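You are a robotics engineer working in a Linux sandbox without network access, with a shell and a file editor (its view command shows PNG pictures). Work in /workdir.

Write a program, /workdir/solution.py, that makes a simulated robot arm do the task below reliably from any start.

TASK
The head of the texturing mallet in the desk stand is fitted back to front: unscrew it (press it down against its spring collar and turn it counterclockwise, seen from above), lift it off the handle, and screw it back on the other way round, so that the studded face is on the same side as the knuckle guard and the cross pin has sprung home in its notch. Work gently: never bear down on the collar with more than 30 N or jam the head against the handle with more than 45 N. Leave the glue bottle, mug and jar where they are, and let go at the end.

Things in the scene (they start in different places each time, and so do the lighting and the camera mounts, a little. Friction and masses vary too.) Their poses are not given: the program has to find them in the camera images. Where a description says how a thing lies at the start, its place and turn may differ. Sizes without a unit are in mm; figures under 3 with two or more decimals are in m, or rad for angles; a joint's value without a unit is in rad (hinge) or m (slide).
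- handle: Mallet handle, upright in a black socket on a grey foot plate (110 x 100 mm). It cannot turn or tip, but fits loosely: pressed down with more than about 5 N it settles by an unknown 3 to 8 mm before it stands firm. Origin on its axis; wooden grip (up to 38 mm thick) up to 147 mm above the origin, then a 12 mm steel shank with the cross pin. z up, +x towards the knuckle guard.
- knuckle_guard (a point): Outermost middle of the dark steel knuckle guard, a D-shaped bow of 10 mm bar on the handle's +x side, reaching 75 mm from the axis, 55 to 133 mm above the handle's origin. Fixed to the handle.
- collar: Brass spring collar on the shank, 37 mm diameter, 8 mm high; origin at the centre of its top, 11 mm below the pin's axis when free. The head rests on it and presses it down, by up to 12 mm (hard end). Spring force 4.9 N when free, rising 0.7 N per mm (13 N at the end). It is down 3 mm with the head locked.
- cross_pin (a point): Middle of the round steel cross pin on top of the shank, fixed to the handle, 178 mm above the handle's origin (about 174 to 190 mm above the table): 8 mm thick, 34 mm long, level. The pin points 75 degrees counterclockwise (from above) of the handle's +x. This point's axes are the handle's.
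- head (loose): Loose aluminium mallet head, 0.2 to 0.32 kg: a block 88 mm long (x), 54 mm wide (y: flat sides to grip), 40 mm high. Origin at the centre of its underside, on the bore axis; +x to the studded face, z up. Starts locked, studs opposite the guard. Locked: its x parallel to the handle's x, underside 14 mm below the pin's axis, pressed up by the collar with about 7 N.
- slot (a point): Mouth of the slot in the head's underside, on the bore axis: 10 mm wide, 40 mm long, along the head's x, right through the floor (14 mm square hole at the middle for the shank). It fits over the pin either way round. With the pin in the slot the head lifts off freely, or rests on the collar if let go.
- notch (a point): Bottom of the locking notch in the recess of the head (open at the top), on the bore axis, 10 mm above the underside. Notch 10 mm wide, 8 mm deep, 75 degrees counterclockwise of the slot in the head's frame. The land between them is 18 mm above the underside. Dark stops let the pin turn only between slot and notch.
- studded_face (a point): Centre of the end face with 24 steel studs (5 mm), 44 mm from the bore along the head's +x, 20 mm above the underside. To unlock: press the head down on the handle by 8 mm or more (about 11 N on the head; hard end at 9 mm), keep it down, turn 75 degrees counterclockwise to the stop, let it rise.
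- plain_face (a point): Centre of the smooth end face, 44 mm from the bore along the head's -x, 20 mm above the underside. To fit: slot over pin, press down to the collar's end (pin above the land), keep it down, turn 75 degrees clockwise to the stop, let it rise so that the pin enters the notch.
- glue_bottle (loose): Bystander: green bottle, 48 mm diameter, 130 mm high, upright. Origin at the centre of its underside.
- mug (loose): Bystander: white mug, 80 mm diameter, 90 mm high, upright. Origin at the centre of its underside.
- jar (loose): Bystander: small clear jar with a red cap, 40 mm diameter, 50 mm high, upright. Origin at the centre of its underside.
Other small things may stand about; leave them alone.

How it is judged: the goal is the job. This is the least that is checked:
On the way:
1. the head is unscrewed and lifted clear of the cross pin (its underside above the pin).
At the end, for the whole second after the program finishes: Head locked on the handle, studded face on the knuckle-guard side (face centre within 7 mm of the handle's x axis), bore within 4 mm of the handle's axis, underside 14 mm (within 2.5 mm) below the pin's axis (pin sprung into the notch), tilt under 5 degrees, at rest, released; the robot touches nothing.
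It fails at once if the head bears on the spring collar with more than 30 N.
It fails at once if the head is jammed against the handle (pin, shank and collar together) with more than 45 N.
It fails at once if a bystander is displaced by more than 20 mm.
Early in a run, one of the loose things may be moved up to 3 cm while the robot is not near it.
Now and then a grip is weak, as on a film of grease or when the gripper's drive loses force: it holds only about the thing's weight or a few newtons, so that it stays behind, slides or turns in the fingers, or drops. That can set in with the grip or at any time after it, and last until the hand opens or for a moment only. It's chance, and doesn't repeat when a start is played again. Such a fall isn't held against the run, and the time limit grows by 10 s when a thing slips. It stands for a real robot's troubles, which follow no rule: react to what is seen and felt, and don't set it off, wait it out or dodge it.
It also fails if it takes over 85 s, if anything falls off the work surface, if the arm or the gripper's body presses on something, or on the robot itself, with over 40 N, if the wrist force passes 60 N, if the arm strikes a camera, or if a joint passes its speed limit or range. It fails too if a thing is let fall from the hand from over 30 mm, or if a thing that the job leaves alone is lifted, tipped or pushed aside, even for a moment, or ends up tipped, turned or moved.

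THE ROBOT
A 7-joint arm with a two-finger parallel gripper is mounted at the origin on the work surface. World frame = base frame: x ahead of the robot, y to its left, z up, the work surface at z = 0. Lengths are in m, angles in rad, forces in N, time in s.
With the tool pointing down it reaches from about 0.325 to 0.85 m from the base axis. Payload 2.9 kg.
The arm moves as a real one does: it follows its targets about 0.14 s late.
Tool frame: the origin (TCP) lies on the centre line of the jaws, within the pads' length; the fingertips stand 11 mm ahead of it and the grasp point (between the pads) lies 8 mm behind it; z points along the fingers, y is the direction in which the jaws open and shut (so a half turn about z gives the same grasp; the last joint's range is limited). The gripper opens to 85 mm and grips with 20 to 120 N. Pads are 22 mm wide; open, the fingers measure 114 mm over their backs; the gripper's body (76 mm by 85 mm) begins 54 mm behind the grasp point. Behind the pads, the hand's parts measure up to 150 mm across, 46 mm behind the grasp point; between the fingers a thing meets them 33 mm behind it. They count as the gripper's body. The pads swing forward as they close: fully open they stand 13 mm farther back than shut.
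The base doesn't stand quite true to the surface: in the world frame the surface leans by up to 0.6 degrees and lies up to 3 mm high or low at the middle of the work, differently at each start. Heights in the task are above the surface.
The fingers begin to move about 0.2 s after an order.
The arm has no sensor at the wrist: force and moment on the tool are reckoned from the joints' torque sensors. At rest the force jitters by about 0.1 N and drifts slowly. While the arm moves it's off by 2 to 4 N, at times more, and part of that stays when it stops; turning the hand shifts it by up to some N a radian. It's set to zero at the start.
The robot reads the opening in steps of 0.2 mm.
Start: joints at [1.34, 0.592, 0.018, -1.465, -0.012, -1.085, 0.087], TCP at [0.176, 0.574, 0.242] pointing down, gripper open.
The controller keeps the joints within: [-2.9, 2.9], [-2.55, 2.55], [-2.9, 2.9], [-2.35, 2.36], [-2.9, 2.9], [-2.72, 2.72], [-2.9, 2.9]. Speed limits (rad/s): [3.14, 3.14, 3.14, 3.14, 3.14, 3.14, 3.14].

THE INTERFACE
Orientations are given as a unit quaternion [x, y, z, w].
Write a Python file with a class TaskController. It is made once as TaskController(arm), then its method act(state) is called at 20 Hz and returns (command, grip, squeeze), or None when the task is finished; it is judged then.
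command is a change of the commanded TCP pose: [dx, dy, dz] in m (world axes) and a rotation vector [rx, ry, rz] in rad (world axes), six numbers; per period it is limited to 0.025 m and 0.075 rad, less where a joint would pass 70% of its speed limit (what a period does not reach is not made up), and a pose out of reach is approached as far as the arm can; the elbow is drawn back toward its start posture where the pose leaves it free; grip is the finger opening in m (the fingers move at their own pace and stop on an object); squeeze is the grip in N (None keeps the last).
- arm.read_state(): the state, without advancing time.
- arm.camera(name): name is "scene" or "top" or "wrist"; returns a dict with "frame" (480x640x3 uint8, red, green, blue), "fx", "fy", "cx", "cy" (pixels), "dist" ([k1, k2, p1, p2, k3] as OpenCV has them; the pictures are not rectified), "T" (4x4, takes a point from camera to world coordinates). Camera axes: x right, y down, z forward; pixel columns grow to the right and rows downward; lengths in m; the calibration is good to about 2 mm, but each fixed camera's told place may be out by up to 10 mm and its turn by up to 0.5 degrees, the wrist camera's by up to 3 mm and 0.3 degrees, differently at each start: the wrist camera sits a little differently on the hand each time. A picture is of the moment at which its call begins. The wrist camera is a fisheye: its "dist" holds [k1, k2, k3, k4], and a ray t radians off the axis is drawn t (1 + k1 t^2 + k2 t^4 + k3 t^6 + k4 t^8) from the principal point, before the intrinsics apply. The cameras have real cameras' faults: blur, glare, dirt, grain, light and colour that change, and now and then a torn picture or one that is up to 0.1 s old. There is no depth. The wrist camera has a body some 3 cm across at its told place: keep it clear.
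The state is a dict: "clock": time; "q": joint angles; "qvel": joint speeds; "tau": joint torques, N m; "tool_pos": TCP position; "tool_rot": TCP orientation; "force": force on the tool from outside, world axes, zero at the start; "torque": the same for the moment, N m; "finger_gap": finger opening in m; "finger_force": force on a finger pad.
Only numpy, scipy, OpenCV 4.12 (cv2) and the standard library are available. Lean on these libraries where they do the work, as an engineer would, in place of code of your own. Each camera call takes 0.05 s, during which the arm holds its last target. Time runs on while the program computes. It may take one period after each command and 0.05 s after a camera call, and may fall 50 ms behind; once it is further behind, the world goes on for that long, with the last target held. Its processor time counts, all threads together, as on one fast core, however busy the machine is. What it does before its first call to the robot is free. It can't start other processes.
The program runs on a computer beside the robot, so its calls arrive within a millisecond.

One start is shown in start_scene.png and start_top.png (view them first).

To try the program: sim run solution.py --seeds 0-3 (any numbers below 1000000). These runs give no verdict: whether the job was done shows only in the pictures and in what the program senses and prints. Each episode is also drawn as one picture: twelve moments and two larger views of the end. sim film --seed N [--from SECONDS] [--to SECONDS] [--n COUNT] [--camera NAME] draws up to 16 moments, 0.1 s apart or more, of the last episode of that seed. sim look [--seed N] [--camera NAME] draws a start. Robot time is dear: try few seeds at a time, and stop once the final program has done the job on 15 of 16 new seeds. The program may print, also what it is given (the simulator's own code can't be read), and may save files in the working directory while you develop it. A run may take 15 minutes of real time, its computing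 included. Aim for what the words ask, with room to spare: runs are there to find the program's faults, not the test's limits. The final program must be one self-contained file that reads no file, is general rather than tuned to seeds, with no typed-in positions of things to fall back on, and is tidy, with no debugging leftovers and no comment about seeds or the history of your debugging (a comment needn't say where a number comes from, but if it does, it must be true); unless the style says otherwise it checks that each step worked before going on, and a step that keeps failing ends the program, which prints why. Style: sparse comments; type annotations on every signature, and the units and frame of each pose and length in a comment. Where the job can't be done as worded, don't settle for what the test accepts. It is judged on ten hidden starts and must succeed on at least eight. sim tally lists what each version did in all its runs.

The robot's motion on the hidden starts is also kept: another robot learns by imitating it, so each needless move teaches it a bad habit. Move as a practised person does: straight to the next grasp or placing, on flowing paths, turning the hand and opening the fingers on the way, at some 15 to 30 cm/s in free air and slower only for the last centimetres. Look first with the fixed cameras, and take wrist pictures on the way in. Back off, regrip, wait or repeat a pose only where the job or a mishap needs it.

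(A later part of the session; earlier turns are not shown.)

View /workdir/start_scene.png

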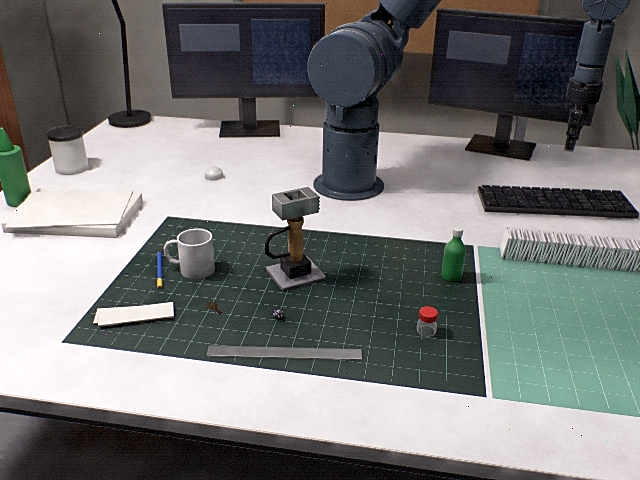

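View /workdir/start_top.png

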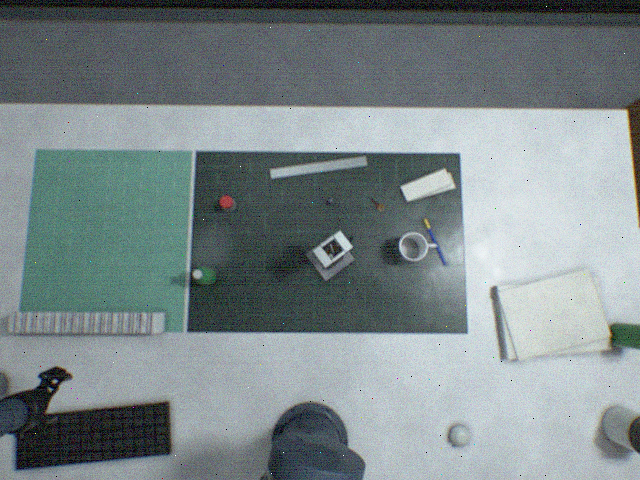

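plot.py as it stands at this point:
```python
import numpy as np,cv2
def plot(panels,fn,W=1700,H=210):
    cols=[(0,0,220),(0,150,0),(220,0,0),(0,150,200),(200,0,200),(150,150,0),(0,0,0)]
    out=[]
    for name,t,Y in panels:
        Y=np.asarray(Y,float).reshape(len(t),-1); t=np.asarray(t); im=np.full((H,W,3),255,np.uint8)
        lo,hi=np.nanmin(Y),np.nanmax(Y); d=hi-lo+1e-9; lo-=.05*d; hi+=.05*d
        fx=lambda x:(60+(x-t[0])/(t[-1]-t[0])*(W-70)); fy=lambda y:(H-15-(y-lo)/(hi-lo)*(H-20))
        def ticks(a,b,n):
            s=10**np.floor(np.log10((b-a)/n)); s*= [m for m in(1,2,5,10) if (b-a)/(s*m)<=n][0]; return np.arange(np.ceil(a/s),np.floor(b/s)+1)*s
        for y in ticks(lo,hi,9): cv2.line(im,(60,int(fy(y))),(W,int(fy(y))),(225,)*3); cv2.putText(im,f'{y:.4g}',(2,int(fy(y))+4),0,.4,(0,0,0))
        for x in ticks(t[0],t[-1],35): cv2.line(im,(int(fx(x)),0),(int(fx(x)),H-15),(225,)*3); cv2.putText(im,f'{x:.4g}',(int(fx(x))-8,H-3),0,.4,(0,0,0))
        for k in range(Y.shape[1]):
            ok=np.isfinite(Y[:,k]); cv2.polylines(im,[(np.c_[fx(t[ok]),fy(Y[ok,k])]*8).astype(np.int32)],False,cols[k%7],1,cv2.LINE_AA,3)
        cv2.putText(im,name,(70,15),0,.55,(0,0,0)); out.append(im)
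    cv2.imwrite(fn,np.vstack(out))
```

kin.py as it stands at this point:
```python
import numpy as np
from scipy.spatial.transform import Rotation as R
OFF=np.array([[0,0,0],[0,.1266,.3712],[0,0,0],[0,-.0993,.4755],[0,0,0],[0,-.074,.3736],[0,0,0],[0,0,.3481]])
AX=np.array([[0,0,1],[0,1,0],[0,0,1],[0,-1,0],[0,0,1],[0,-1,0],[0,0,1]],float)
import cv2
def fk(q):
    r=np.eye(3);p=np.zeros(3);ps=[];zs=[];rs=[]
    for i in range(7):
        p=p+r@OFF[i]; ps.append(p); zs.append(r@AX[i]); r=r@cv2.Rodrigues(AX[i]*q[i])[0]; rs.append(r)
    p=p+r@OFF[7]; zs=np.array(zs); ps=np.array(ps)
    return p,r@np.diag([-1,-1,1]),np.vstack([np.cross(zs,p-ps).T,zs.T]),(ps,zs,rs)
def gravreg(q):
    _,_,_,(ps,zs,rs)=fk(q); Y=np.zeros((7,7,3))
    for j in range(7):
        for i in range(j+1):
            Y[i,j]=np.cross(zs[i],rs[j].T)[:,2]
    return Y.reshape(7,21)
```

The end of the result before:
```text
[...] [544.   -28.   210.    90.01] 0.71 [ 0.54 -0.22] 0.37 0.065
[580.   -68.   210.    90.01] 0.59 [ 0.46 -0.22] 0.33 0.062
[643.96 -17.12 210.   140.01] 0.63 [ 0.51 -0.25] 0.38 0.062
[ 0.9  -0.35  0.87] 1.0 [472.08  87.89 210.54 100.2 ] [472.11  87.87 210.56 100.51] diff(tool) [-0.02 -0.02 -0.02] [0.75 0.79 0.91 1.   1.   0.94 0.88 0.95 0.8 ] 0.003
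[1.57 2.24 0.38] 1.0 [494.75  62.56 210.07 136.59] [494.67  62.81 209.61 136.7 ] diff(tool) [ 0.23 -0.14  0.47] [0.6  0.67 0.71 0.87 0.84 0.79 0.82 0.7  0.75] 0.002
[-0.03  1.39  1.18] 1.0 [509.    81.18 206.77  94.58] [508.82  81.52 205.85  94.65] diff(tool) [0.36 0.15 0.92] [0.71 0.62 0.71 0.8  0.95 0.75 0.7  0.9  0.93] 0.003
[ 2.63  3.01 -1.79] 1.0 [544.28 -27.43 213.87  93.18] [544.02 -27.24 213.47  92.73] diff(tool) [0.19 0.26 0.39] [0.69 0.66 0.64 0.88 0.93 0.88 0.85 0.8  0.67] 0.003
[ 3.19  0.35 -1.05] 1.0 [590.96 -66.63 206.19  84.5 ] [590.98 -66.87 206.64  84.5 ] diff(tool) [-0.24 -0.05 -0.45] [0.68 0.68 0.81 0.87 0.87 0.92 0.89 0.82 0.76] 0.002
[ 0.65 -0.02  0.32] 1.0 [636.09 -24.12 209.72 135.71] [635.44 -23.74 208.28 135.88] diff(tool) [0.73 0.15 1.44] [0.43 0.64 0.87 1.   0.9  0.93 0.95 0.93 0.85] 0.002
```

```bash
cd /workdir; cat > exp_part.py <<'E'

import pickle
def down(y): return Rotation.from_euler('z',y)*Rotation.from_euler('x',np.pi)
def sm(u): u=np.clip(u,0,1); return u*u*(3-2*u)
def toolT(st):
    T=np.eye(4);T[:3,:3]=Rotation.from_quat(st['tool_rot']).as_matrix();T[:3,3]=st['tool_pos'];return T
class TaskController:
    def __init__(s, arm):
        s.arm=arm; s.g=s.run(); s.log=[]; s.pics=[]; s.grip=.085; s.sq=20; s.tag=''; s.dx=np.zeros(3); s.f0=np.zeros(3)
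        s.p=np.array([0.17602,0.57343,0.24219]); s.yaw=np.arctan2(.956145,.292895); s.cp=s.p.copy(); s.cy=s.yaw
    def act(s, st):
        s.st=st; s.F=st['force']-s.f0
        try: next(s.g)
        except StopIteration:
            pickle.dump((s.log,s.pics),open(f'/workdir/data/e_{s.name}.pkl','wb')); return None
        d=s.p-s.cp; d*=min(1,.024/(np.linalg.norm(d)+1e-9)); dy=np.clip(s.yaw-s.cy,-.074,.074); s.cp=s.cp+d; s.cy+=dy
        s.log.append(dict(st,p=s.cp.copy(),yaw=s.cy,tag=s.tag))
        return np.r_[d,0,0,dy],s.grip,s.sq
    def pic(s):
        st=s.arm.read_state(); c=s.arm.camera('wrist'); s.pics.append(dict(c,st=st,tag=s.tag,dx=s.dx)); c=dict(c); c['T']=c['T'].copy(); c['T'][:3,3]+=toolT(st)[:3,:3]@s.dx
        return c,st
    def hold(s,T):
        for i in range(int(T*20)): yield
    def move(s,p,yaw,T,pic=0):
        p0,y0=s.p.copy(),s.yaw; n=int(T*20)
        for i in range(1,n+1):
            u=sm(i/n); s.p=p0+(p-p0)*u; s.yaw=y0+(yaw-y0)*u
            if pic and i%pic==0: s.pic()
            yield
    def press(s,v,F):
        for i in range(200):
            if s.F[2]>F: return
            s.p=s.p-[0,0,v*DT]; yield
    def turn(s,a):
        y1=s.yaw+a; i=0
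        while abs(y1-s.yaw)>1e-6:
            i+=1; w=min(.35,.1+.008*i,abs(y1-s.yaw)*2+.05); s.yaw+=np.clip(y1-s.yaw,-w*DT,w*DT)
            s.p=s.p+[0,0,np.clip((s.F[2]-13)*.0006,-.002,.01)*DT]
            if i%20==0: s.pic()
            yield
    def run(s):
        c=s.arm.camera('top'); h,_=search_head(c,brightness(c),[np.array([.58,0,.21,y]) for y in np.radians(np.arange(0,180,10))],.28,.004)
        s.name=f'{h[0]:.3f}_{h[1]:.3f}'; h[3]=nearest_turn(h[3],-1.2); s.tag='go'
        p0,y0=s.p.copy(),s.yaw; ims=[]; S=[]; goal=h.copy(); N=72
        for i in range(1,N+25):
            if i<=30 and i%6==1: c,st=s.pic(); ims.append(brightness(c))
            if i==32:
                c['T']=np.linalg.inv(toolT(st))@c['T']; s.dx,q=fit_edges(lambda x:project(c,PAD_EDGES-x),ims,np.zeros(3),np.full(3,.003),(6,3,2),False); print('dx',s.dx,q)
            if i>48 and i%4==0:
                c,st=s.pic(); g=brightness(c); x0,m=search_head(c,g,[h+[0,0,0,d] for d in (-.07,0,.07)],.025,.0015); x,q=fit_head(c,g,x0)
                if q>.5: S.append((x,c['T'][:3,3],.005*np.linalg.norm(s.log[-1]['tool_pos']-st['tool_pos'])/.05)); h=fuse_sightings(S)
            goal+=.3*(h-goal); u=sm(i/N); s.p=p0+(goal[:3]-p0)*u; s.p[2]=p0[2]+(goal[2]+.065-p0[2])*sm(i/45)-.089*sm((i-62)/34); s.yaw=y0+(goal[3]-y0)*u
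            yield
        print(h)
        s.p[:2]=h[:2]; s.yaw=h[3]; s.tag='settle'; yield from s.hold(1.2); s.pic(); s.f0=np.mean([l['force'] for l in s.log[-8:]],0)
        s.tag='close'; s.grip=.04; yield from s.hold(1); s.pic(); s.sq=60; yield from s.hold(.8); s.pic(); z0=s.p[2]
        s.tag='press'; yield from s.press(.004,15); yield from s.hold(.1); s.p[2]+=.0005; yield from s.hold(.6); s.pic(); z1=s.p[2]
        s.tag='turn'; yield from s.turn(np.radians(75)); yield from s.hold(.5); s.pic()
        s.tag='lift'; yield from s.move(np.r_[s.p[:2],z1+.038],s.yaw,2.5,10); yield from s.hold(.5); s.pic()
        s.tag='flip'; yield from s.move(s.p,s.yaw+np.pi,4,16); yield from s.hold(1.5); s.pic()
        s.tag='insert'; yield from s.press(.008,7); yield from s.press(.004,15); yield from s.hold(.1); s.p[2]+=.0005; yield from s.hold(.6); s.pic()
        s.tag='lock'; yield from s.turn(-np.radians(75)); yield from s.hold(.5); s.pic()
        s.tag='rise'; yield from s.move(s.p+[0,0,.008],s.yaw,1.5); yield from s.hold(.5); s.pic()
        s.tag='open'; s.grip=.085; yield from s.hold(1); s.pic(); yield from s.move(s.p+[0,0,.06],s.yaw,1); s.pic()
E
cat head_part.py vision_part.py exp_part.py > exp.py; sim run exp.py --seeds 0
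cat > a14.py <<'E'
import pickle,glob,numpy as np,cv2,sys,os
from plot import plot
from kin import *
fn=sys.argv[1] if sys.argv[1]!='last' else max(glob.glob('data/e_*'),key=os.path.getmtime)
log,pics=pickle.load(open(fn,'rb'))[:2]
A=lambda k:np.array([l[k] for l in log])
q=A('q');P=A('tool_pos');t=A('clock');v=A('qvel');tau=A('tau');pc=A('p');yaw=A('yaw');Q=R.from_quat(A('tool_rot'))
th=np.load('data/th.npy'); g=np.array([gravreg(x) for x in q])@th[:21]+th[21:].reshape(7,4)[:,3]; f=(tau-g)/th[21:].reshape(7,4)[:,0]
tags=A('tag'); print([(str(tags[i]),round(t[i],2)) for i in range(len(t)) if i==0 or tags[i]!=tags[i-1]])
a,b=float(sys.argv[2]),float(sys.argv[3])
m=(t>a)&(t<b); k=np.where(m)[0]
pl=np.array([np.interp(t-.18,t,pc[:,i]) for i in range(3)]).T
plot([('z',t[m],np.c_[P[m,2],pc[m,2]]*1e3),('dp',t[m],(P-pl)[m]*1e3),('xy',t[m],(np.c_[P[m,:2],pc[m,:2]]-np.tile(np.median(P[m,:2],0),2))*1e3),('F',t[m],A('force')[m]),('T',t[m],A('torque')[m]),('f1-6',t[m],f[m][:,:6]),('yaw',t[m],np.degrees(yaw[m])),('gap,ff',t[m],np.c_[A('finger_gap')[m]*1e3,A('finger_force')[m]])],f'pics/p.png',W=1900)
E
python3 a14.py last 5 60
```

View /workdir/pics/p.png

```text
seed 0: ran (46.45 s)
  peaks (forces smoothed over 0.04 s; joint_speed as a share of its limit): {'wrist_N': 56.7, 'joint_speed': 0.35}
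  printed:
    dx [0.0022913  0.00019541 0.00059607] 1.0
    [ 0.55680994 -0.04178347  0.20936099 -1.66943215]
seed 0 drawn, picture: /workdir/pics/film_17_0.png
1 run
[('go', np.float64(0.0)), ('settle', np.float64(5.7)), ('close', np.float64(6.9)), ('press', np.float64(8.8)), ('turn', np.float64(15.0)), ('lift', np.float64(20.55)), ('flip', np.float64(23.85)), ('insert', np.float64(29.65)), ('lock', np.float64(35.4)), ('rise', np.float64(40.95)), ('open', np.float64(43.0))]
```

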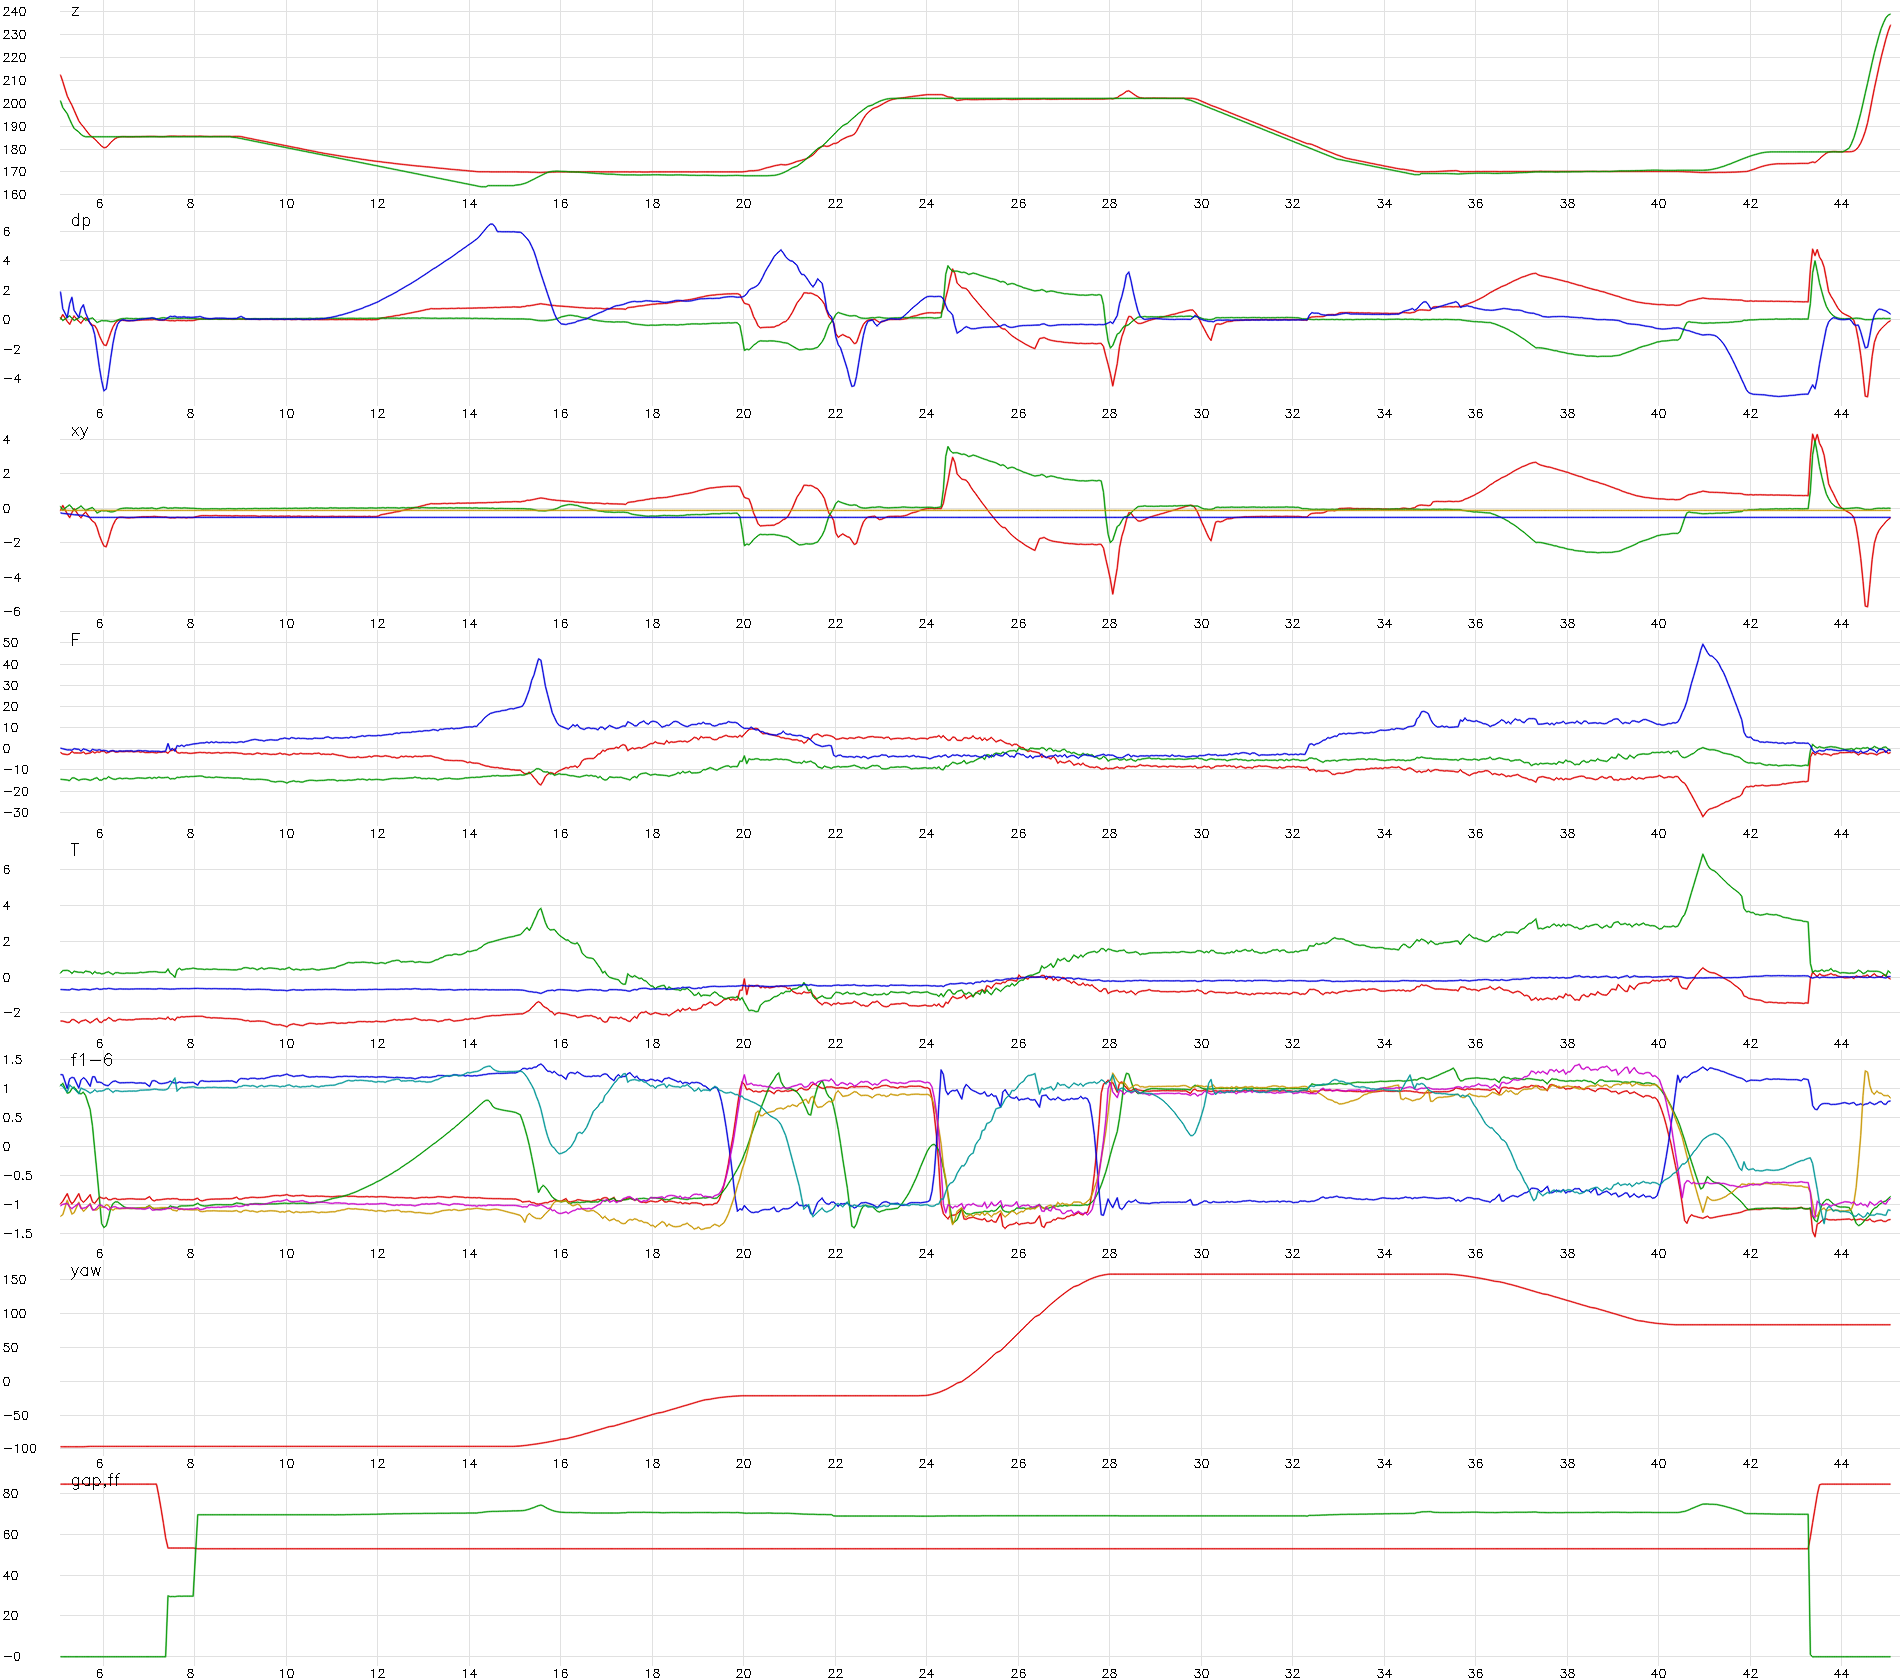

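```bash
cd /workdir; which gcc cc g++ tcc; cat > a15.py <<'E'
import pickle,glob,numpy as np,cv2
from plot import plot
from kin import *
np.set_printoptions(precision=3,suppress=True,linewidth=200)
q0=np.array([1.34,0.592,0.018,-1.465,-0.012,-1.085,0.087])
X=[];Y=[]
for fn in ['data/p2.pkl']+glob.glob('data/e_*')+glob.glob('data/p3_*'):
    log=pickle.load(open(fn,'rb'))[0]; A=lambda k:np.array([l[k] for l in log])
    q=A('q');t=A('clock');v=A('qvel')
    J=np.array([fk(x)[2] for x in q]); N=np.array([np.linalg.svd(j)[2][-1] for j in J]); N*=np.sign(N[:,2:3])
    for k in range(12,len(t)-1):
        if t[k+1]-t[k-8]<.46 and (abs(v[k-8:k+1,:5])>.004).all() and (np.ptp(v[k-8:k+1],axis=0)<.05).all():
            X.append(np.r_[N[k-3]*(q0-q[k]),q0[2]-q[k,2]]); Y.append(N[k]@(q[k+1]-q[k-1])/.1)
    if 'p2' in fn:
        tau=A('tau');pc=A('p')
        for T in (12.0,15.8):
            k=np.searchsorted(t,T)
            for i in range(k,k+12): print(round(t[i],2),round(pc[i,2]*1e3,1),tau[i]-tau[k],(q[i]-q[k])*1e3)
            print(np.linalg.pinv(J[k])[:,2])
X=np.array(X);Y=np.array(Y);print(len(Y),Y.std())
for c in ([2],[7],[1,2,3,4,5],[0,1,2,3,4,5,6],[2,4]):
    s=np.linalg.lstsq(X[:,c],Y,rcond=None)[0];print(c,s,(Y-X[:,c]@s).std())
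x=X[:,1:6].sum(1);s=x@Y/(x@x);print(s,(Y-s*x).std())
E
python3 a15.py
```

```text
12.0 290.0 [0. 0. 0. 0. 0. 0. 0.] [0. 0. 0. 0. 0. 0. 0.]
12.05 290.0 [ 0.041  0.018  0.039 -0.249  0.003  0.269 -0.004] [-0.046  0.006  0.063 -0.014 -0.034 -0.011  0.032]
12.1 288.0 [ 0.04   0.017  0.048 -0.479  0.014  0.544  0.013] [-0.077 -0.037  0.113 -0.006 -0.059 -0.011  0.066]
12.15 288.0 [ 0.216  3.454 -0.07  -2.053  0.045  1.401  0.005] [-0.106 -0.027  0.163  0.014 -0.063 -0.006  0.08 ]
12.2 288.0 [ 0.368 11.031 -0.423  0.044  0.131  3.543 -0.031] [-0.115 -0.113  0.191 -0.696 -0.114  0.083  0.062]
12.25 288.0 [ 0.259 14.454 -0.606  2.709  0.19   5.445 -0.043] [-0.09  -0.08   0.148 -2.521 -0.033 -0.059  0.074]
12.3 288.0 [ 0.18  16.932 -0.566  3.159  0.255  6.987 -0.064] [-0.146  0.104  0.2   -3.579 -0.06  -0.009  0.061]
12.35 288.0 [ 0.251 18.687 -0.42   2.922  0.336  8.454 -0.099] [-0.105 -0.004  0.163 -3.942 -0.069 -0.047  0.061]
12.4 288.0 [ 0.08  20.9   -0.346  2.897  0.367  9.818 -0.111] [-0.092 -0.108  0.155 -3.798 -0.108  0.032  0.067]
12.45 288.0 [-0.076 23.42  -0.246  3.072  0.4   11.147 -0.111] [-0.122 -0.038  0.169 -3.909 -0.087 -0.013  0.075]
12.5 288.0 [-0.282 25.829 -0.152  3.246  0.408 12.26  -0.125] [-0.136  0.032  0.186 -3.91  -0.084  0.005  0.063]
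12.55 288.0 [-0.296 28.016  0.045  3.525  0.44  10.43  -0.153] [-0.107 -0.061  0.147 -3.947 -0.08   1.836  0.07 ]
[-0.109 -0.95   0.16   1.477 -0.163 -2.419  0.172]
15.8 280.0 [0. 0. 0. 0. 0. 0. 0.] [0. 0. 0. 0. 0. 0. 0.]
15.85 280.0 [ 1.229 -0.02  -0.672  0.046  0.177 -0.009 -0.019] [-0.013  0.014 -0.027 -0.015 -0.006 -0.012  0.01 ]
15.9 282.0 [ 2.488 -0.071 -1.408  0.085  0.378  0.03  -0.039] [-0.023  0.019 -0.024 -0.004 -0.014 -0.013 -0.003]
15.95 282.0 [ 3.454 -3.792 -1.886  1.599  0.547 -0.553 -0.031] [-0.015  0.024 -0.026 -0.003 -0.002  0.012 -0.008]
16.0 282.0 [  4.096 -11.626  -2.092   5.468   0.568  -2.402  -0.004] [-0.017  0.011 -0.014 -0.004 -0.005 -0.009 -0.003]
16.05 282.0 [  5.102 -15.027  -2.471   7.912   0.63   -3.995   0.032] [-0.025  0.037 -0.035 -0.006 -0.001 -0.013  0.009]
16.1 282.0 [  6.204 -17.399  -2.873   9.804   0.716  -5.322   0.073] [-0.016  0.031 -0.015 -0.015  0.007 -0.005  0.006]
16.15 282.0 [  7.303 -19.815  -3.319  11.564   0.817  -6.489   0.074] [-0.001  0.017 -0.011 -0.024 -0.003 -0.001  0.003]
16.2 282.0 [  8.315 -22.281  -3.789  13.22    0.934  -7.566   0.108] [-0.023  0.025 -0.023 -0.007  0.009 -0.02  -0.014]
16.25 282.0 [  9.344 -24.877  -4.258  14.871   0.988  -8.565   0.127] [-0.02   0.028 -0.014 -0.01  -0.015 -0.018 -0.002]
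16.3 282.0 [ 10.326 -27.578  -2.931  16.517   1.094  -9.571   0.132] [-0.001  0.028 -0.057 -0.001  0.018  0.003 -0.008]
16.35 282.0 [  5.965 -30.336  -0.236  18.172   1.281 -10.55    0.134] [ 0.162  0.046 -0.761 -0.022 -0.003 -0.008 -0.004]
[-0.097 -0.992  0.143  1.425 -0.162 -2.41   0.17 ]
348 0.07307305826369673
[2] [0.703] 0.019988519790177798
[7] [0.461] 0.019101407902456156
[1, 2, 3, 4, 5] [0.903 0.651 0.184 0.183 1.272] 0.011155324330996022
[0, 1, 2, 3, 4, 5, 6] [-0.013  1.214  0.68   0.193  0.172  2.064  0.01 ] 0.009870100237097914
[2, 4] [ 0.959 -0.717] 0.023526920711456324
0.5031013766320931 0.012526834184821792
which: no gcc in (/usr/local/sbin:/usr/local/bin:/usr/sbin:/usr/bin:/sbin:/bin)
which: no cc in (/usr/local/sbin:/usr/local/bin:/usr/sbin:/usr/bin:/sbin:/bin)
which: no g++ in (/usr/local/sbin:/usr/local/bin:/usr/sbin:/usr/bin:/sbin:/bin)
which: no tcc in (/usr/local/sbin:/usr/local/bin:/usr/sbin:/usr/bin:/sbin:/bin)
```

```bash
cd /workdir; cat > a16.py <<'E'
import pickle,glob,numpy as np,cv2
from plot import plot
from kin import *
from scipy.optimize import least_squares
np.set_printoptions(precision=3,suppress=True,linewidth=200)
q0=np.array([1.34,0.592,0.018,-1.465,-0.012,-1.085,0.087])
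D=[]
for fn in ['data/p2.pkl']+glob.glob('data/e_*')+glob.glob('data/p3_*')[:3]:
    log=pickle.load(open(fn,'rb'))[0]; A=lambda k:np.array([l[k] for l in log])
    q=A('q');t=A('clock')
    J=np.array([fk(x)[2] for x in q]); N=np.array([np.linalg.svd(j)[2][-1] for j in J]); N*=np.sign(N[:,2:3])
    ql=np.array([np.interp(t+.18,t,q[:,i]) for i in range(7)]).T
    Nl=np.array([np.interp(t+.18,t,N[:,i]) for i in range(7)]).T
    s=np.r_[0,np.cumsum((np.diff(ql,axis=0)*(Nl[1:]+Nl[:-1])/2).sum(1))]
    D.append((t,s,np.cumsum(Nl*(q0-ql)*.05,0)))
    if 'p2' in fn: print(q[235],N[235],q0-q[235])
L=30
X=np.vstack([d[2][L:]-d[2][:-L] for d in D]);Y=np.concatenate([d[1][L:]-d[1][:-L] for d in D])
for c in ([2],[1,2,3,4,5],[0,1,2,3,4,5,6],[1,2,3],[1,2,3,4],[1,2]):
    s=np.linalg.lstsq(X[:,c],Y,rcond=None)[0];print(c,s,(Y-X[:,c]@s).std())
c=[1,2,3,4,5];s=np.linalg.lstsq(X[:,c],Y,rcond=None)[0]
x=X[:,1:6].sum(1);k=x@Y/(x@x);print(k,(Y-k*x).std())
T=np.arange(len(Y)); plot([('y',T,np.c_[Y,X[:,c]@s,k*x,X[:,2]*.7]),('r',T,np.c_[Y*0,Y-X[:,c]@s,Y-k*x,Y-X[:,2]*.7])],'pics/p.png',H=400)
E
python3 a16.py
```

View /workdir/pics/p.png

```text
[ 0.212  0.433 -0.047 -1.572  0.039 -1.132 -1.243] [-0.474 -0.218  0.69  -0.245 -0.33   0.046  0.285] [ 1.128  0.159  0.065  0.107 -0.051  0.047  1.33 ]
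[2] [0.642] 0.03643863985673591
[1, 2, 3, 4, 5] [0.672 0.692 0.355 0.015 0.378] 0.017296851579027245
[0, 1, 2, 3, 4, 5, 6] [-0.005  0.81   0.746  0.397 -0.066  0.442  0.013] 0.015299394119186847
[1, 2, 3] [0.573 0.693 0.435] 0.017391782880617997
[1, 2, 3, 4] [0.57  0.688 0.437 0.014] 0.01739634270607297
[1, 2] [1.035 0.703] 0.026133522787351763
0.4994135692096411 0.01986816072609543
```

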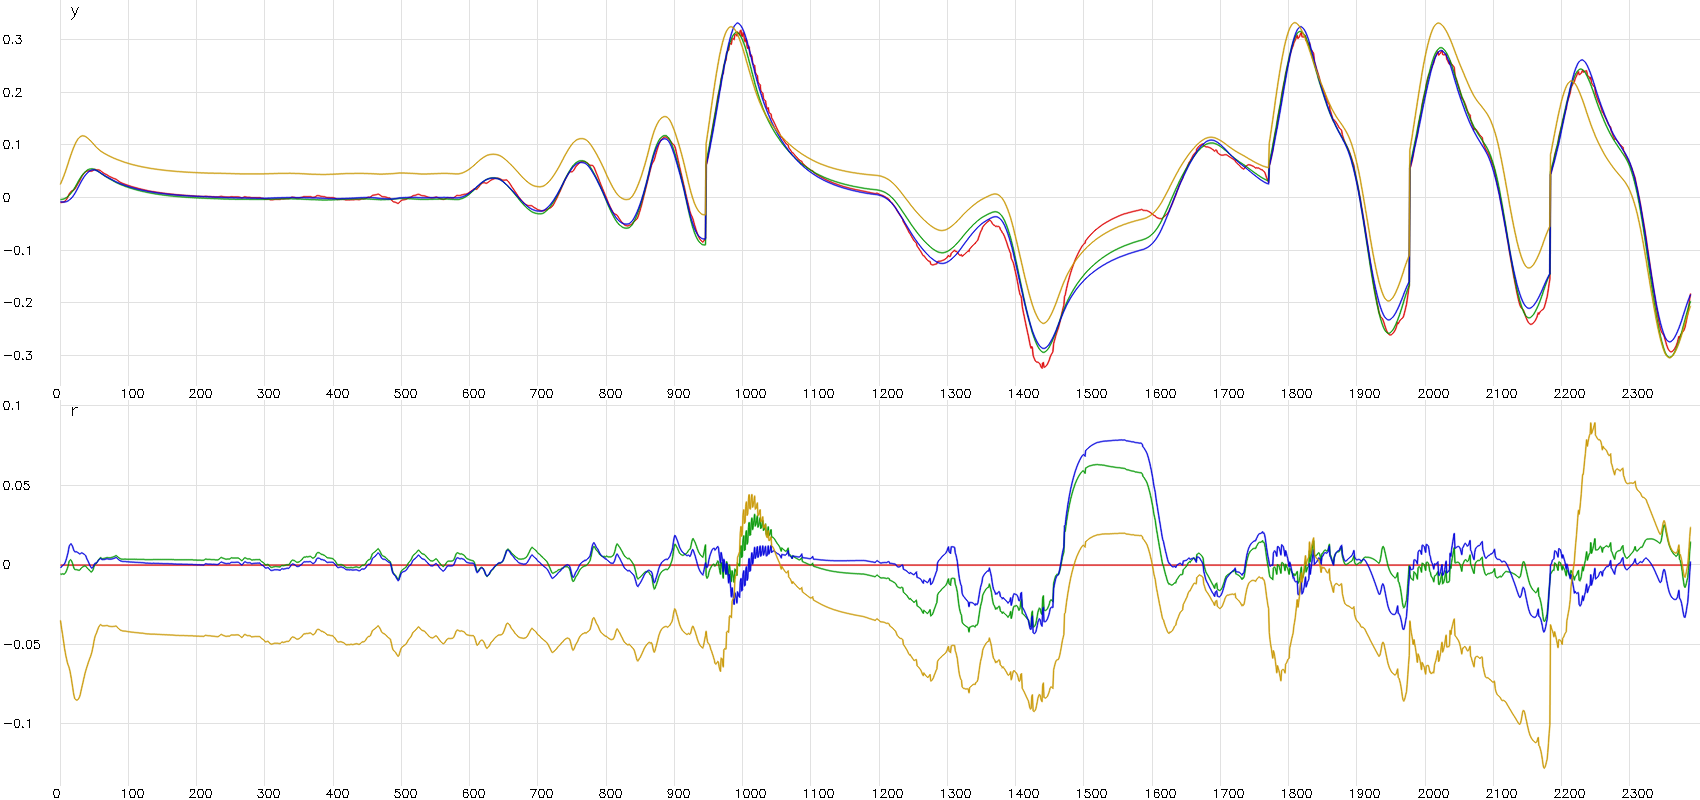

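```bash
cd /workdir; cat > armsim.py <<'E'
import numpy as np,cv2
from kin import *
Q0=np.array([1.34,0.592,0.018,-1.465,-0.012,-1.085,0.087])
class Arm:
    def __init__(s,q=Q0,**k):
        s.Fc=np.array([22.3,43,14.9,16.2,5.6,6.9,.3]); s.Fv=np.array([17,29,8,11,2.3,3.1,.4]); s.M=np.array([9.3,20,4.5,4.7,.9,.8,.03])
        s.Kp=np.array([6000,8100,4500,3200,1300,1080,150.]); s.Td=np.array([.09,.11,.09,.08,.06,.06,.06]); s.Ti=.3; s.T=.125; s.delay=.03; s.st=1.25; s.pull=.5
        s.__dict__.update(k)
        s.q=q.copy(); s.v=np.zeros(7); s.qc=q.copy(); s.qf=q.copy(); s.I=np.zeros(7); s.p,s.r,s.J,_=fk(q); s.t=0; s.hist=[(-1,q.copy()),(0,q.copy())]; s.tau=np.zeros(7)
        s.contact=None; s.F=np.zeros(3); s.frozen=False; s.slide=np.zeros(7)
    def command(s,c):
        s.p=s.p+c[:3]; s.r=cv2.Rodrigues(np.array(c[3:],float))[0]@s.r; q=s.qc
        for it in range(2):
            a,b,j,_=fk(q); e=np.r_[s.p-a,cv2.Rodrigues(s.r@b.T)[0].ravel()]; Ji=np.linalg.pinv(j)
            w=np.array([0,1,1,1,1,1,0])*(Q0-q)
            q=q+Ji@e+(it==0)*(np.eye(7)-Ji@j)@w*s.pull*.05
        s.qc=q; s.advance()
    def advance(s):
        s.hist=s.hist[-2:]+[(s.t+.05,s.qc)]; p,_,J,_=fk(s.q); qa=s.q.copy(); h=.0025
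        (t0,a),(t1,b),(t2,c)=s.hist
        for i in range(20):
            s.t+=h; tt=s.t-s.delay
            u=a+(b-a)*(tt-t0)/(t1-t0) if tt<t1 else b+(c-b)*(tt-t1)/(t2-t1)
            vf=(u-s.qf)/s.T; s.qf=s.qf+vf*h; e=s.qf-s.q
            if s.contact: s.F=s.contact(p+J[:3]@(s.q-qa))
            if abs(vf).max()<.3 and np.linalg.norm(s.F)<4 and not s.frozen: s.I+=s.Kp*e/s.Ti*h
            s.tau=s.Kp*(e+s.Td*(vf-s.v))+s.I
            s.slide+=(np.minimum(abs(s.v)/.003,1)-s.slide)*h/.03
            fr=s.Fc*(s.st-(s.st-1)*s.slide); m=s.M+h*(s.Kp*s.Td+s.Fv)
            imp=s.M*s.v+h*(s.tau+s.Kp*s.Td*s.v+J[:3].T@s.F)
            s.v=np.sign(imp)*np.maximum(abs(imp)-h*fr,0)/m; s.q=s.q+s.v*h
    def state(s):
        p,r,_,_=fk(s.q); n=np.random.randn
        return dict(clock=s.t,q=s.q+n(7)*2e-5,qvel=s.v+n(7)*.001,tau=s.tau.copy(),tool_pos=p,tool_rot=R.from_matrix(r).as_quat(),force=s.F+n(3)*.5,torque=np.zeros(3))
if __name__=='__main__':
    import pickle,glob
    from plot import plot
    th=np.load('data/th.npy'); out=[]
    for fn,a,b,fz in (('data/p2.pkl',19,49,()),(glob.glob('data/e_*')[0],4,30,(8.5,21.9))):
        log=pickle.load(open(fn,'rb'))[0]; A=lambda k:np.array([l[k] for l in log])
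        q=A('q');t=A('clock');pc=A('p');yaw=A('yaw');P=A('tool_pos')
        f=(A('tau')-np.array([gravreg(x) for x in q])@th[:21]-th[21:].reshape(7,4)[:,3])/th[21:].reshape(7,4)[:,0]
        arm=Arm(); S=[]; pp,yy=arm.p.copy(),np.arctan2(arm.r[1,0],arm.r[0,0]); off=np.array([.0024,.004,.0084])*(fz==())
        for k in range(len(t)):
            while arm.t<t[k]-.01: arm.advance()
            arm.frozen=bool(fz) and fz[0]<t[k]<fz[1]
            S.append(arm.state()); arm.command(np.r_[pc[k]+off-pp,0,0,yaw[k]-yy]); pp,yy=pc[k]+off,yaw[k]
        Ps=np.array([x['tool_pos'] for x in S]); fs=np.array([x['tau'] for x in S])/arm.Fc
        pl=np.array([np.interp(t-.18,t,pc[:,i]) for i in range(3)]).T+off; m=(t>a)&(t<b)
        out+=[('dp real',t[m],(P-pl)[m]*1e3),('dp sim',t[m],(Ps-pl)[m]*1e3),('f real',t[m],f[m,:6]),('f sim',t[m],fs[m,:6])]
    plot(out,'pics/p.png',W=1900)
E
python3 armsim.py
```

View /workdir/pics/p.png

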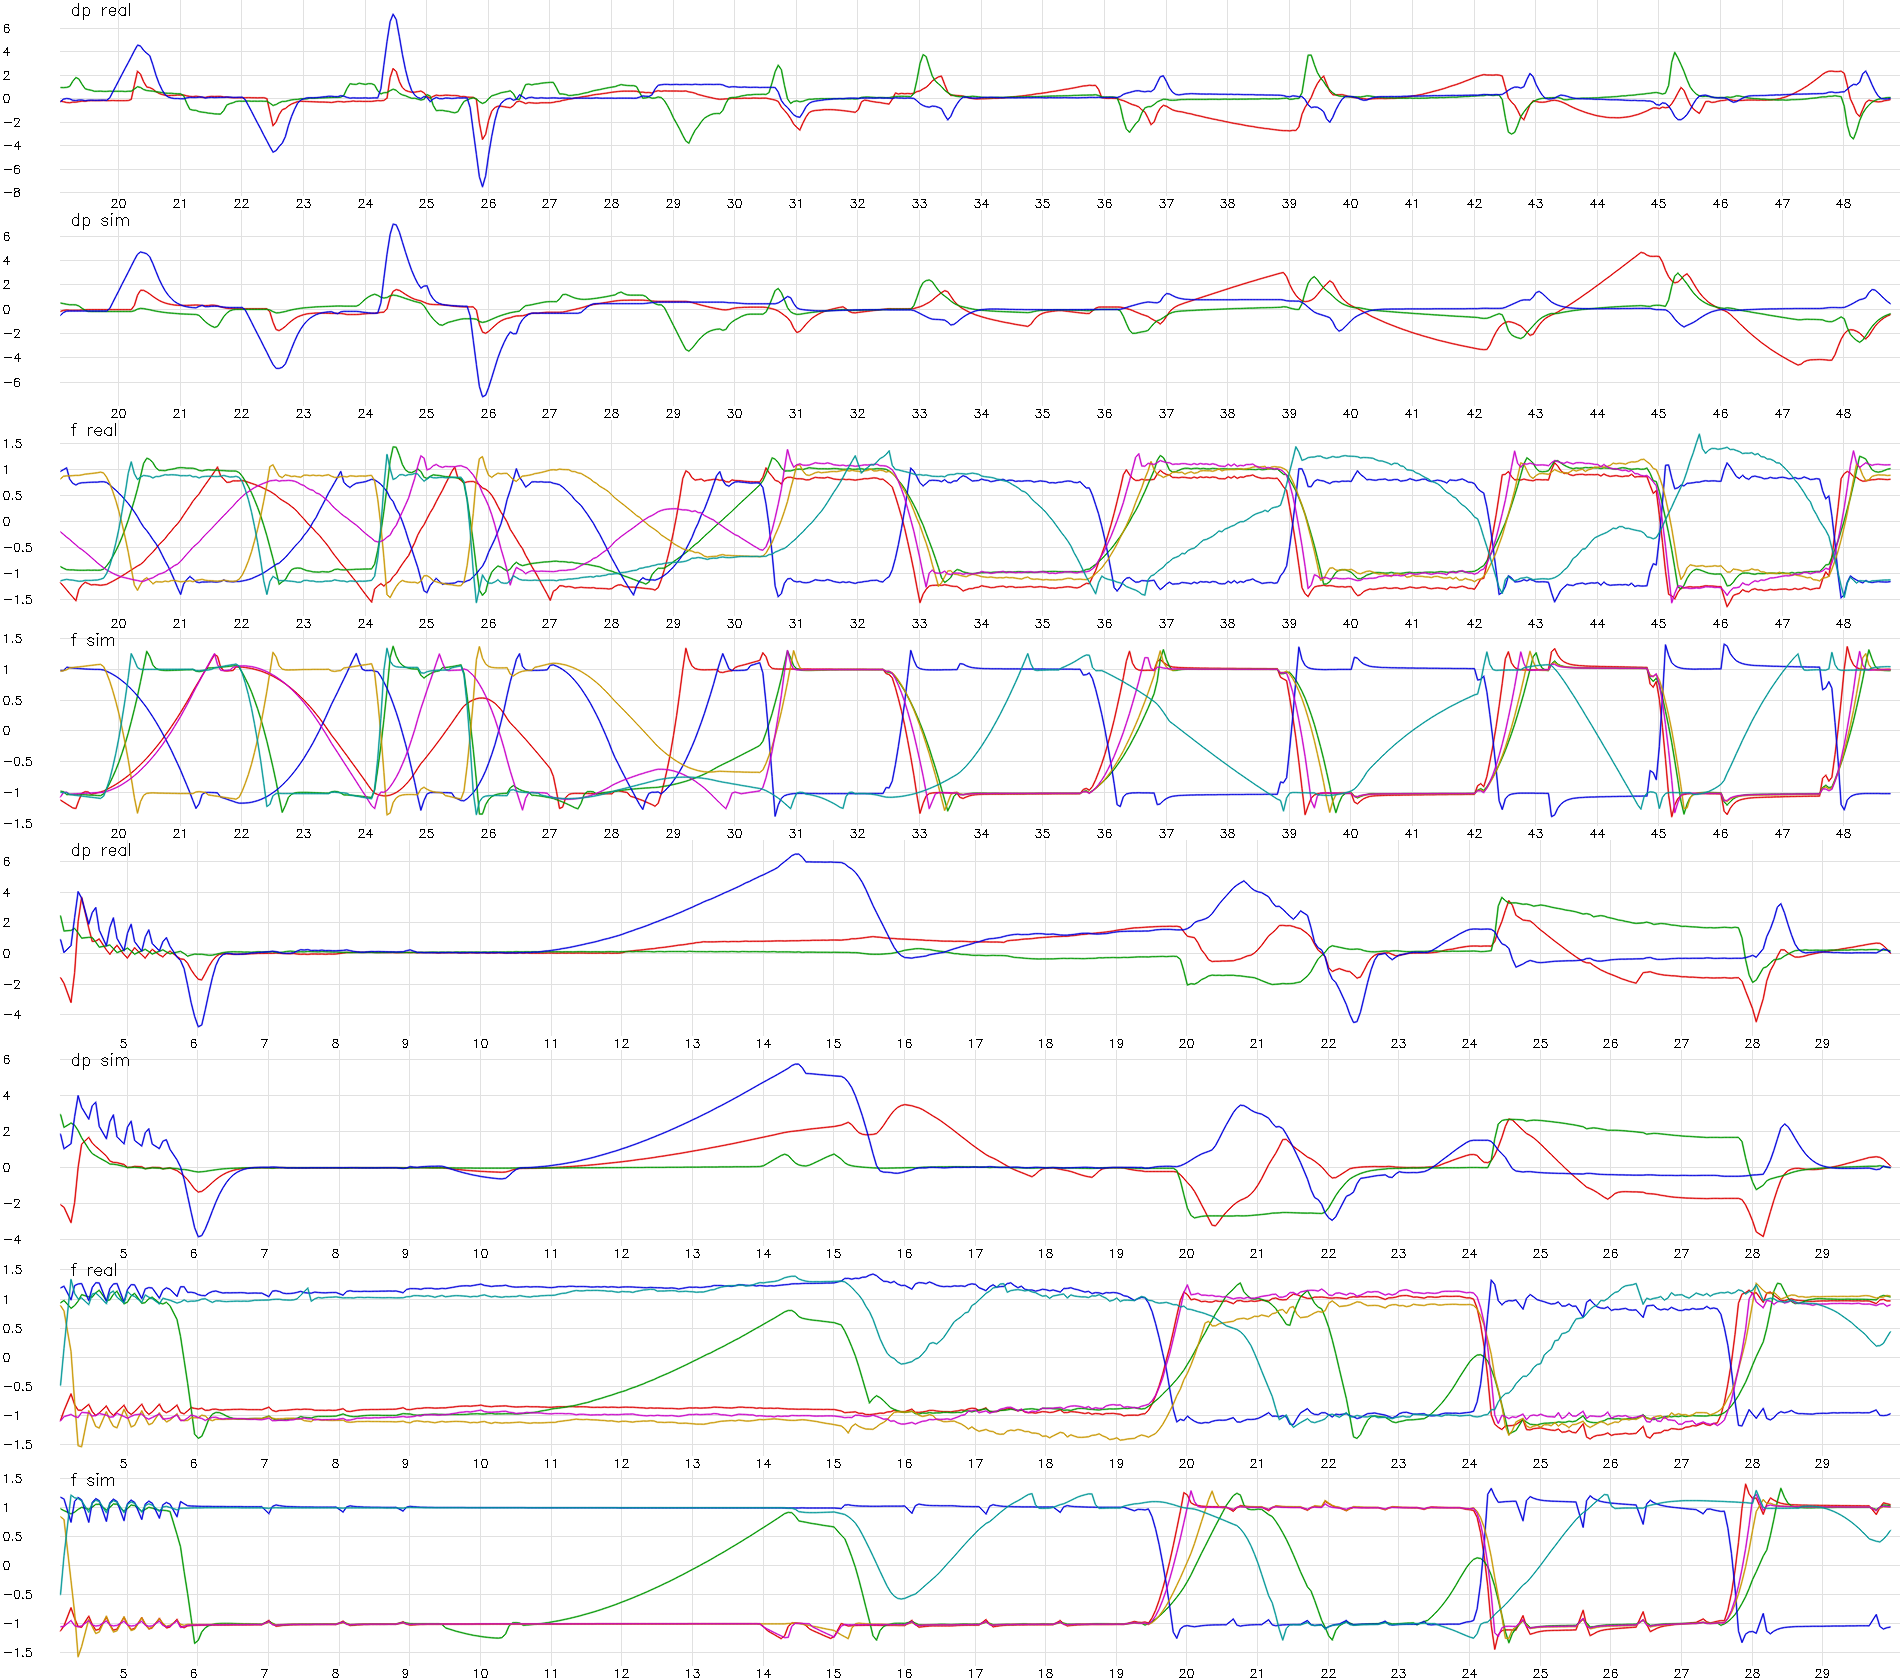

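```bash
cd /workdir; cat > a17.py <<'E'
import pickle,glob,numpy as np
from kin import *
q0=np.array([1.34,0.592,0.018,-1.465,-0.012,-1.085,0.087])
for fn,rs in ((glob.glob('data/e_*')[0],[(27,38,6)]),(glob.glob('data/p1_*')[0],[(10.2,11.4,2),(14,15.4,2),(20.8,21.8,2),(24.6,25.8,2)])):
    log=pickle.load(open(fn,'rb'))[0]
    for a,b,st in rs:
        for l in [l for l in log if a<l['clock']<b][::st]:
            N=np.linalg.svd(fk(l['q'])[2])[2][-1];N*=np.sign(N[2]); print(round(l['clock'],2),'q7',l['q'][6].round(3),'qc7',(l['q'][6]+.17*l['qvel'][6]).round(3),'nu',(N@l['qvel']).round(3),'model',(.5*N[1:6]@(q0-l['q'])[1:6]).round(3),'N7',N[6].round(2))
        print()
E
python3 a17.py
```

```text
27.05 q7 -1.971 qc7 -2.127 nu -0.223 model -0.19 N7 0.34
27.4 q7 -2.233 qc7 -2.343 nu -0.2 model -0.196 N7 0.34
27.7 q7 -2.423 qc7 -2.516 nu -0.185 model -0.196 N7 0.34
28.0 q7 -2.551 qc7 -2.601 nu -0.207 model -0.191 N7 0.34
28.35 q7 -2.601 qc7 -2.614 nu -0.203 model -0.175 N7 0.34
28.65 q7 -2.62 qc7 -2.629 nu -0.162 model -0.158 N7 0.34
28.95 q7 -2.635 qc7 -2.642 nu -0.129 model -0.145 N7 0.34
29.25 q7 -2.647 qc7 -2.653 nu -0.107 model -0.134 N7 0.35
29.55 q7 -2.657 qc7 -2.662 nu -0.089 model -0.125 N7 0.35
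29.9 q7 -2.666 qc7 -2.67 nu -0.071 model -0.117 N7 0.35
30.2 q7 -2.672 qc7 -2.676 nu -0.066 model -0.111 N7 0.35
30.5 q7 -2.678 qc7 -2.681 nu -0.057 model -0.105 N7 0.35
30.8 q7 -2.684 qc7 -2.686 nu -0.05 model -0.1 N7 0.36
31.1 q7 -2.688 qc7 -2.691 nu -0.045 model -0.096 N7 0.36
31.4 q7 -2.692 qc7 -2.695 nu -0.039 model -0.092 N7 0.36
31.7 q7 -2.696 qc7 -2.698 nu -0.035 model -0.088 N7 0.37
32.0 q7 -2.7 qc7 -2.701 nu -0.032 model -0.085 N7 0.37
32.3 q7 -2.703 qc7 -2.704 nu -0.028 model -0.082 N7 0.37
32.6 q7 -2.705 qc7 -2.707 nu -0.027 model -0.079 N7 0.37
32.9 q7 -2.708 qc7 -2.709 nu -0.025 model -0.077 N7 0.38
33.2 q7 -2.71 qc7 -2.712 nu -0.021 model -0.075 N7 0.38
33.5 q7 -2.712 qc7 -2.714 nu -0.02 model -0.073 N7 0.38
33.8 q7 -2.715 qc7 -2.716 nu -0.019 model -0.071 N7 0.38
34.1 q7 -2.716 qc7 -2.717 nu -0.017 model -0.069 N7 0.38
34.4 q7 -2.718 qc7 -2.719 nu -0.019 model -0.067 N7 0.38
34.7 q7 -2.72 qc7 -2.721 nu -0.014 model -0.066 N7 0.39
35.0 q7 -2.722 qc7 -2.723 nu -0.017 model -0.065 N7 0.39
35.3 q7 -2.723 qc7 -2.724 nu -0.012 model -0.063 N7 0.39
35.65 q7 -2.72 qc7 -2.708 nu -0.02 model -0.061 N7 0.39
35.95 q7 -2.688 qc7 -2.666 nu -0.024 model -0.054 N7 0.39
36.25 q7 -2.644 qc7 -2.616 nu -0.034 model -0.044 N7 0.39
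36.6 q7 -2.586 qc7 -2.555 nu -0.025 model -0.031 N7 0.39
36.9 q7 -2.519 qc7 -2.476 nu -0.019 model -0.018 N7 0.39
37.2 q7 -2.437 qc7 -2.387 nu -0.004 model -0.004 N7 0.39
37.55 q7 -2.337 qc7 -2.303 nu 0.009 model 0.012 N7 0.39
37.85 q7 -2.257 qc7 -2.205 nu 0.024 model 0.022 N7 0.4

10.25 q7 2.274 qc7 2.398 nu 0.084 model 0.081 N7 0.29
10.35 q7 2.348 qc7 2.476 nu 0.088 model 0.086 N7 0.29
10.45 q7 2.424 qc7 2.555 nu 0.094 model 0.092 N7 0.29
10.55 q7 2.502 qc7 2.635 nu 0.099 model 0.097 N7 0.29
10.65 q7 2.581 qc7 2.715 nu 0.102 model 0.102 N7 0.29
10.75 q7 2.66 qc7 2.793 nu 0.073 model 0.109 N7 0.3
10.85 q7 2.737 qc7 2.867 nu 0.0 model 0.116 N7 0.3
10.95 q7 2.808 qc7 2.914 nu -0.371 model 0.132 N7 0.3
11.05 q7 2.857 qc7 2.914 nu -1.275 model 0.174 N7 0.31
11.15 q7 2.879 qc7 2.903 nu -1.865 model 0.252 N7 0.32
11.25 q7 2.888 qc7 2.898 nu -1.998 model 0.347 N7 0.33
11.35 q7 2.892 qc7 2.897 nu -2.0 model 0.447 N7 0.34

14.05 q7 2.896 qc7 2.896 nu -0.0 model 1.64 N7 0.0
14.15 q7 2.886 qc7 2.852 nu -0.001 model 1.64 N7 0.0
14.25 q7 2.864 qc7 2.826 nu -0.001 model 1.64 N7 0.0
14.35 q7 2.84 qc7 2.796 nu -0.001 model 1.64 N7 0.0
14.45 q7 2.813 qc7 2.763 nu -0.001 model 1.64 N7 0.0
14.55 q7 2.782 qc7 2.729 nu -0.001 model 1.64 N7 0.0
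14.65 q7 2.749 qc7 2.688 nu 0.0 model 1.64 N7 0.0
14.75 q7 2.711 qc7 2.644 nu 0.062 model 1.64 N7 0.0
14.85 q7 2.67 qc7 2.599 nu 0.489 model 1.63 N7 0.01
14.95 q7 2.627 qc7 2.553 nu 0.783 model 1.606 N7 0.03
15.05 q7 2.583 qc7 2.508 nu 0.984 model 1.571 N7 0.05
15.15 q7 2.538 qc7 2.462 nu 1.032 model 1.531 N7 0.08
15.25 q7 2.493 qc7 2.415 nu 1.039 model 1.488 N7 0.1
15.35 q7 2.447 qc7 2.367 nu 1.039 model 1.445 N7 0.12

20.85 q7 -2.207 qc7 -2.37 nu -0.098 model -0.084 N7 0.25
20.95 q7 -2.302 qc7 -2.461 nu -0.104 model -0.089 N7 0.25
21.05 q7 -2.395 qc7 -2.551 nu -0.109 model -0.093 N7 0.25
21.15 q7 -2.486 qc7 -2.639 nu -0.113 model -0.097 N7 0.25
21.25 q7 -2.575 qc7 -2.724 nu -0.114 model -0.1 N7 0.24
21.35 q7 -2.661 qc7 -2.805 nu -0.08 model -0.104 N7 0.24
21.45 q7 -2.744 qc7 -2.88 nu 0.012 model -0.109 N7 0.24
21.55 q7 -2.818 qc7 -2.926 nu 0.51 model -0.121 N7 0.24
21.65 q7 -2.865 qc7 -2.916 nu 1.902 model -0.163 N7 0.23
21.75 q7 -2.884 qc7 -2.903 nu 2.646 model -0.239 N7 0.22

24.65 q7 -2.895 qc7 -2.895 nu 0.005 model -0.7 N7 0.38
24.75 q7 -2.895 qc7 -2.895 nu -0.0 model -0.7 N7 0.38
24.85 q7 -2.895 qc7 -2.895 nu 0.0 model -0.7 N7 0.38
24.95 q7 -2.884 qc7 -2.856 nu 0.064 model -0.7 N7 0.38
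25.05 q7 -2.863 qc7 -2.818 nu 0.092 model -0.7 N7 0.38
25.15 q7 -2.832 qc7 -2.771 nu -0.017 model -0.696 N7 0.38
25.25 q7 -2.792 qc7 -2.716 nu -0.003 model -0.689 N7 0.39
25.35 q7 -2.743 qc7 -2.657 nu -0.04 model -0.681 N7 0.39
25.45 q7 -2.692 qc7 -2.604 nu -0.193 model -0.67 N7 0.4
25.55 q7 -2.641 qc7 -2.556 nu -0.39 model -0.653 N7 0.41
25.65 q7 -2.592 qc7 -2.509 nu -0.538 model -0.632 N7 0.42
25.75 q7 -2.543 qc7 -2.458 nu -0.575 model -0.612 N7 0.44
```

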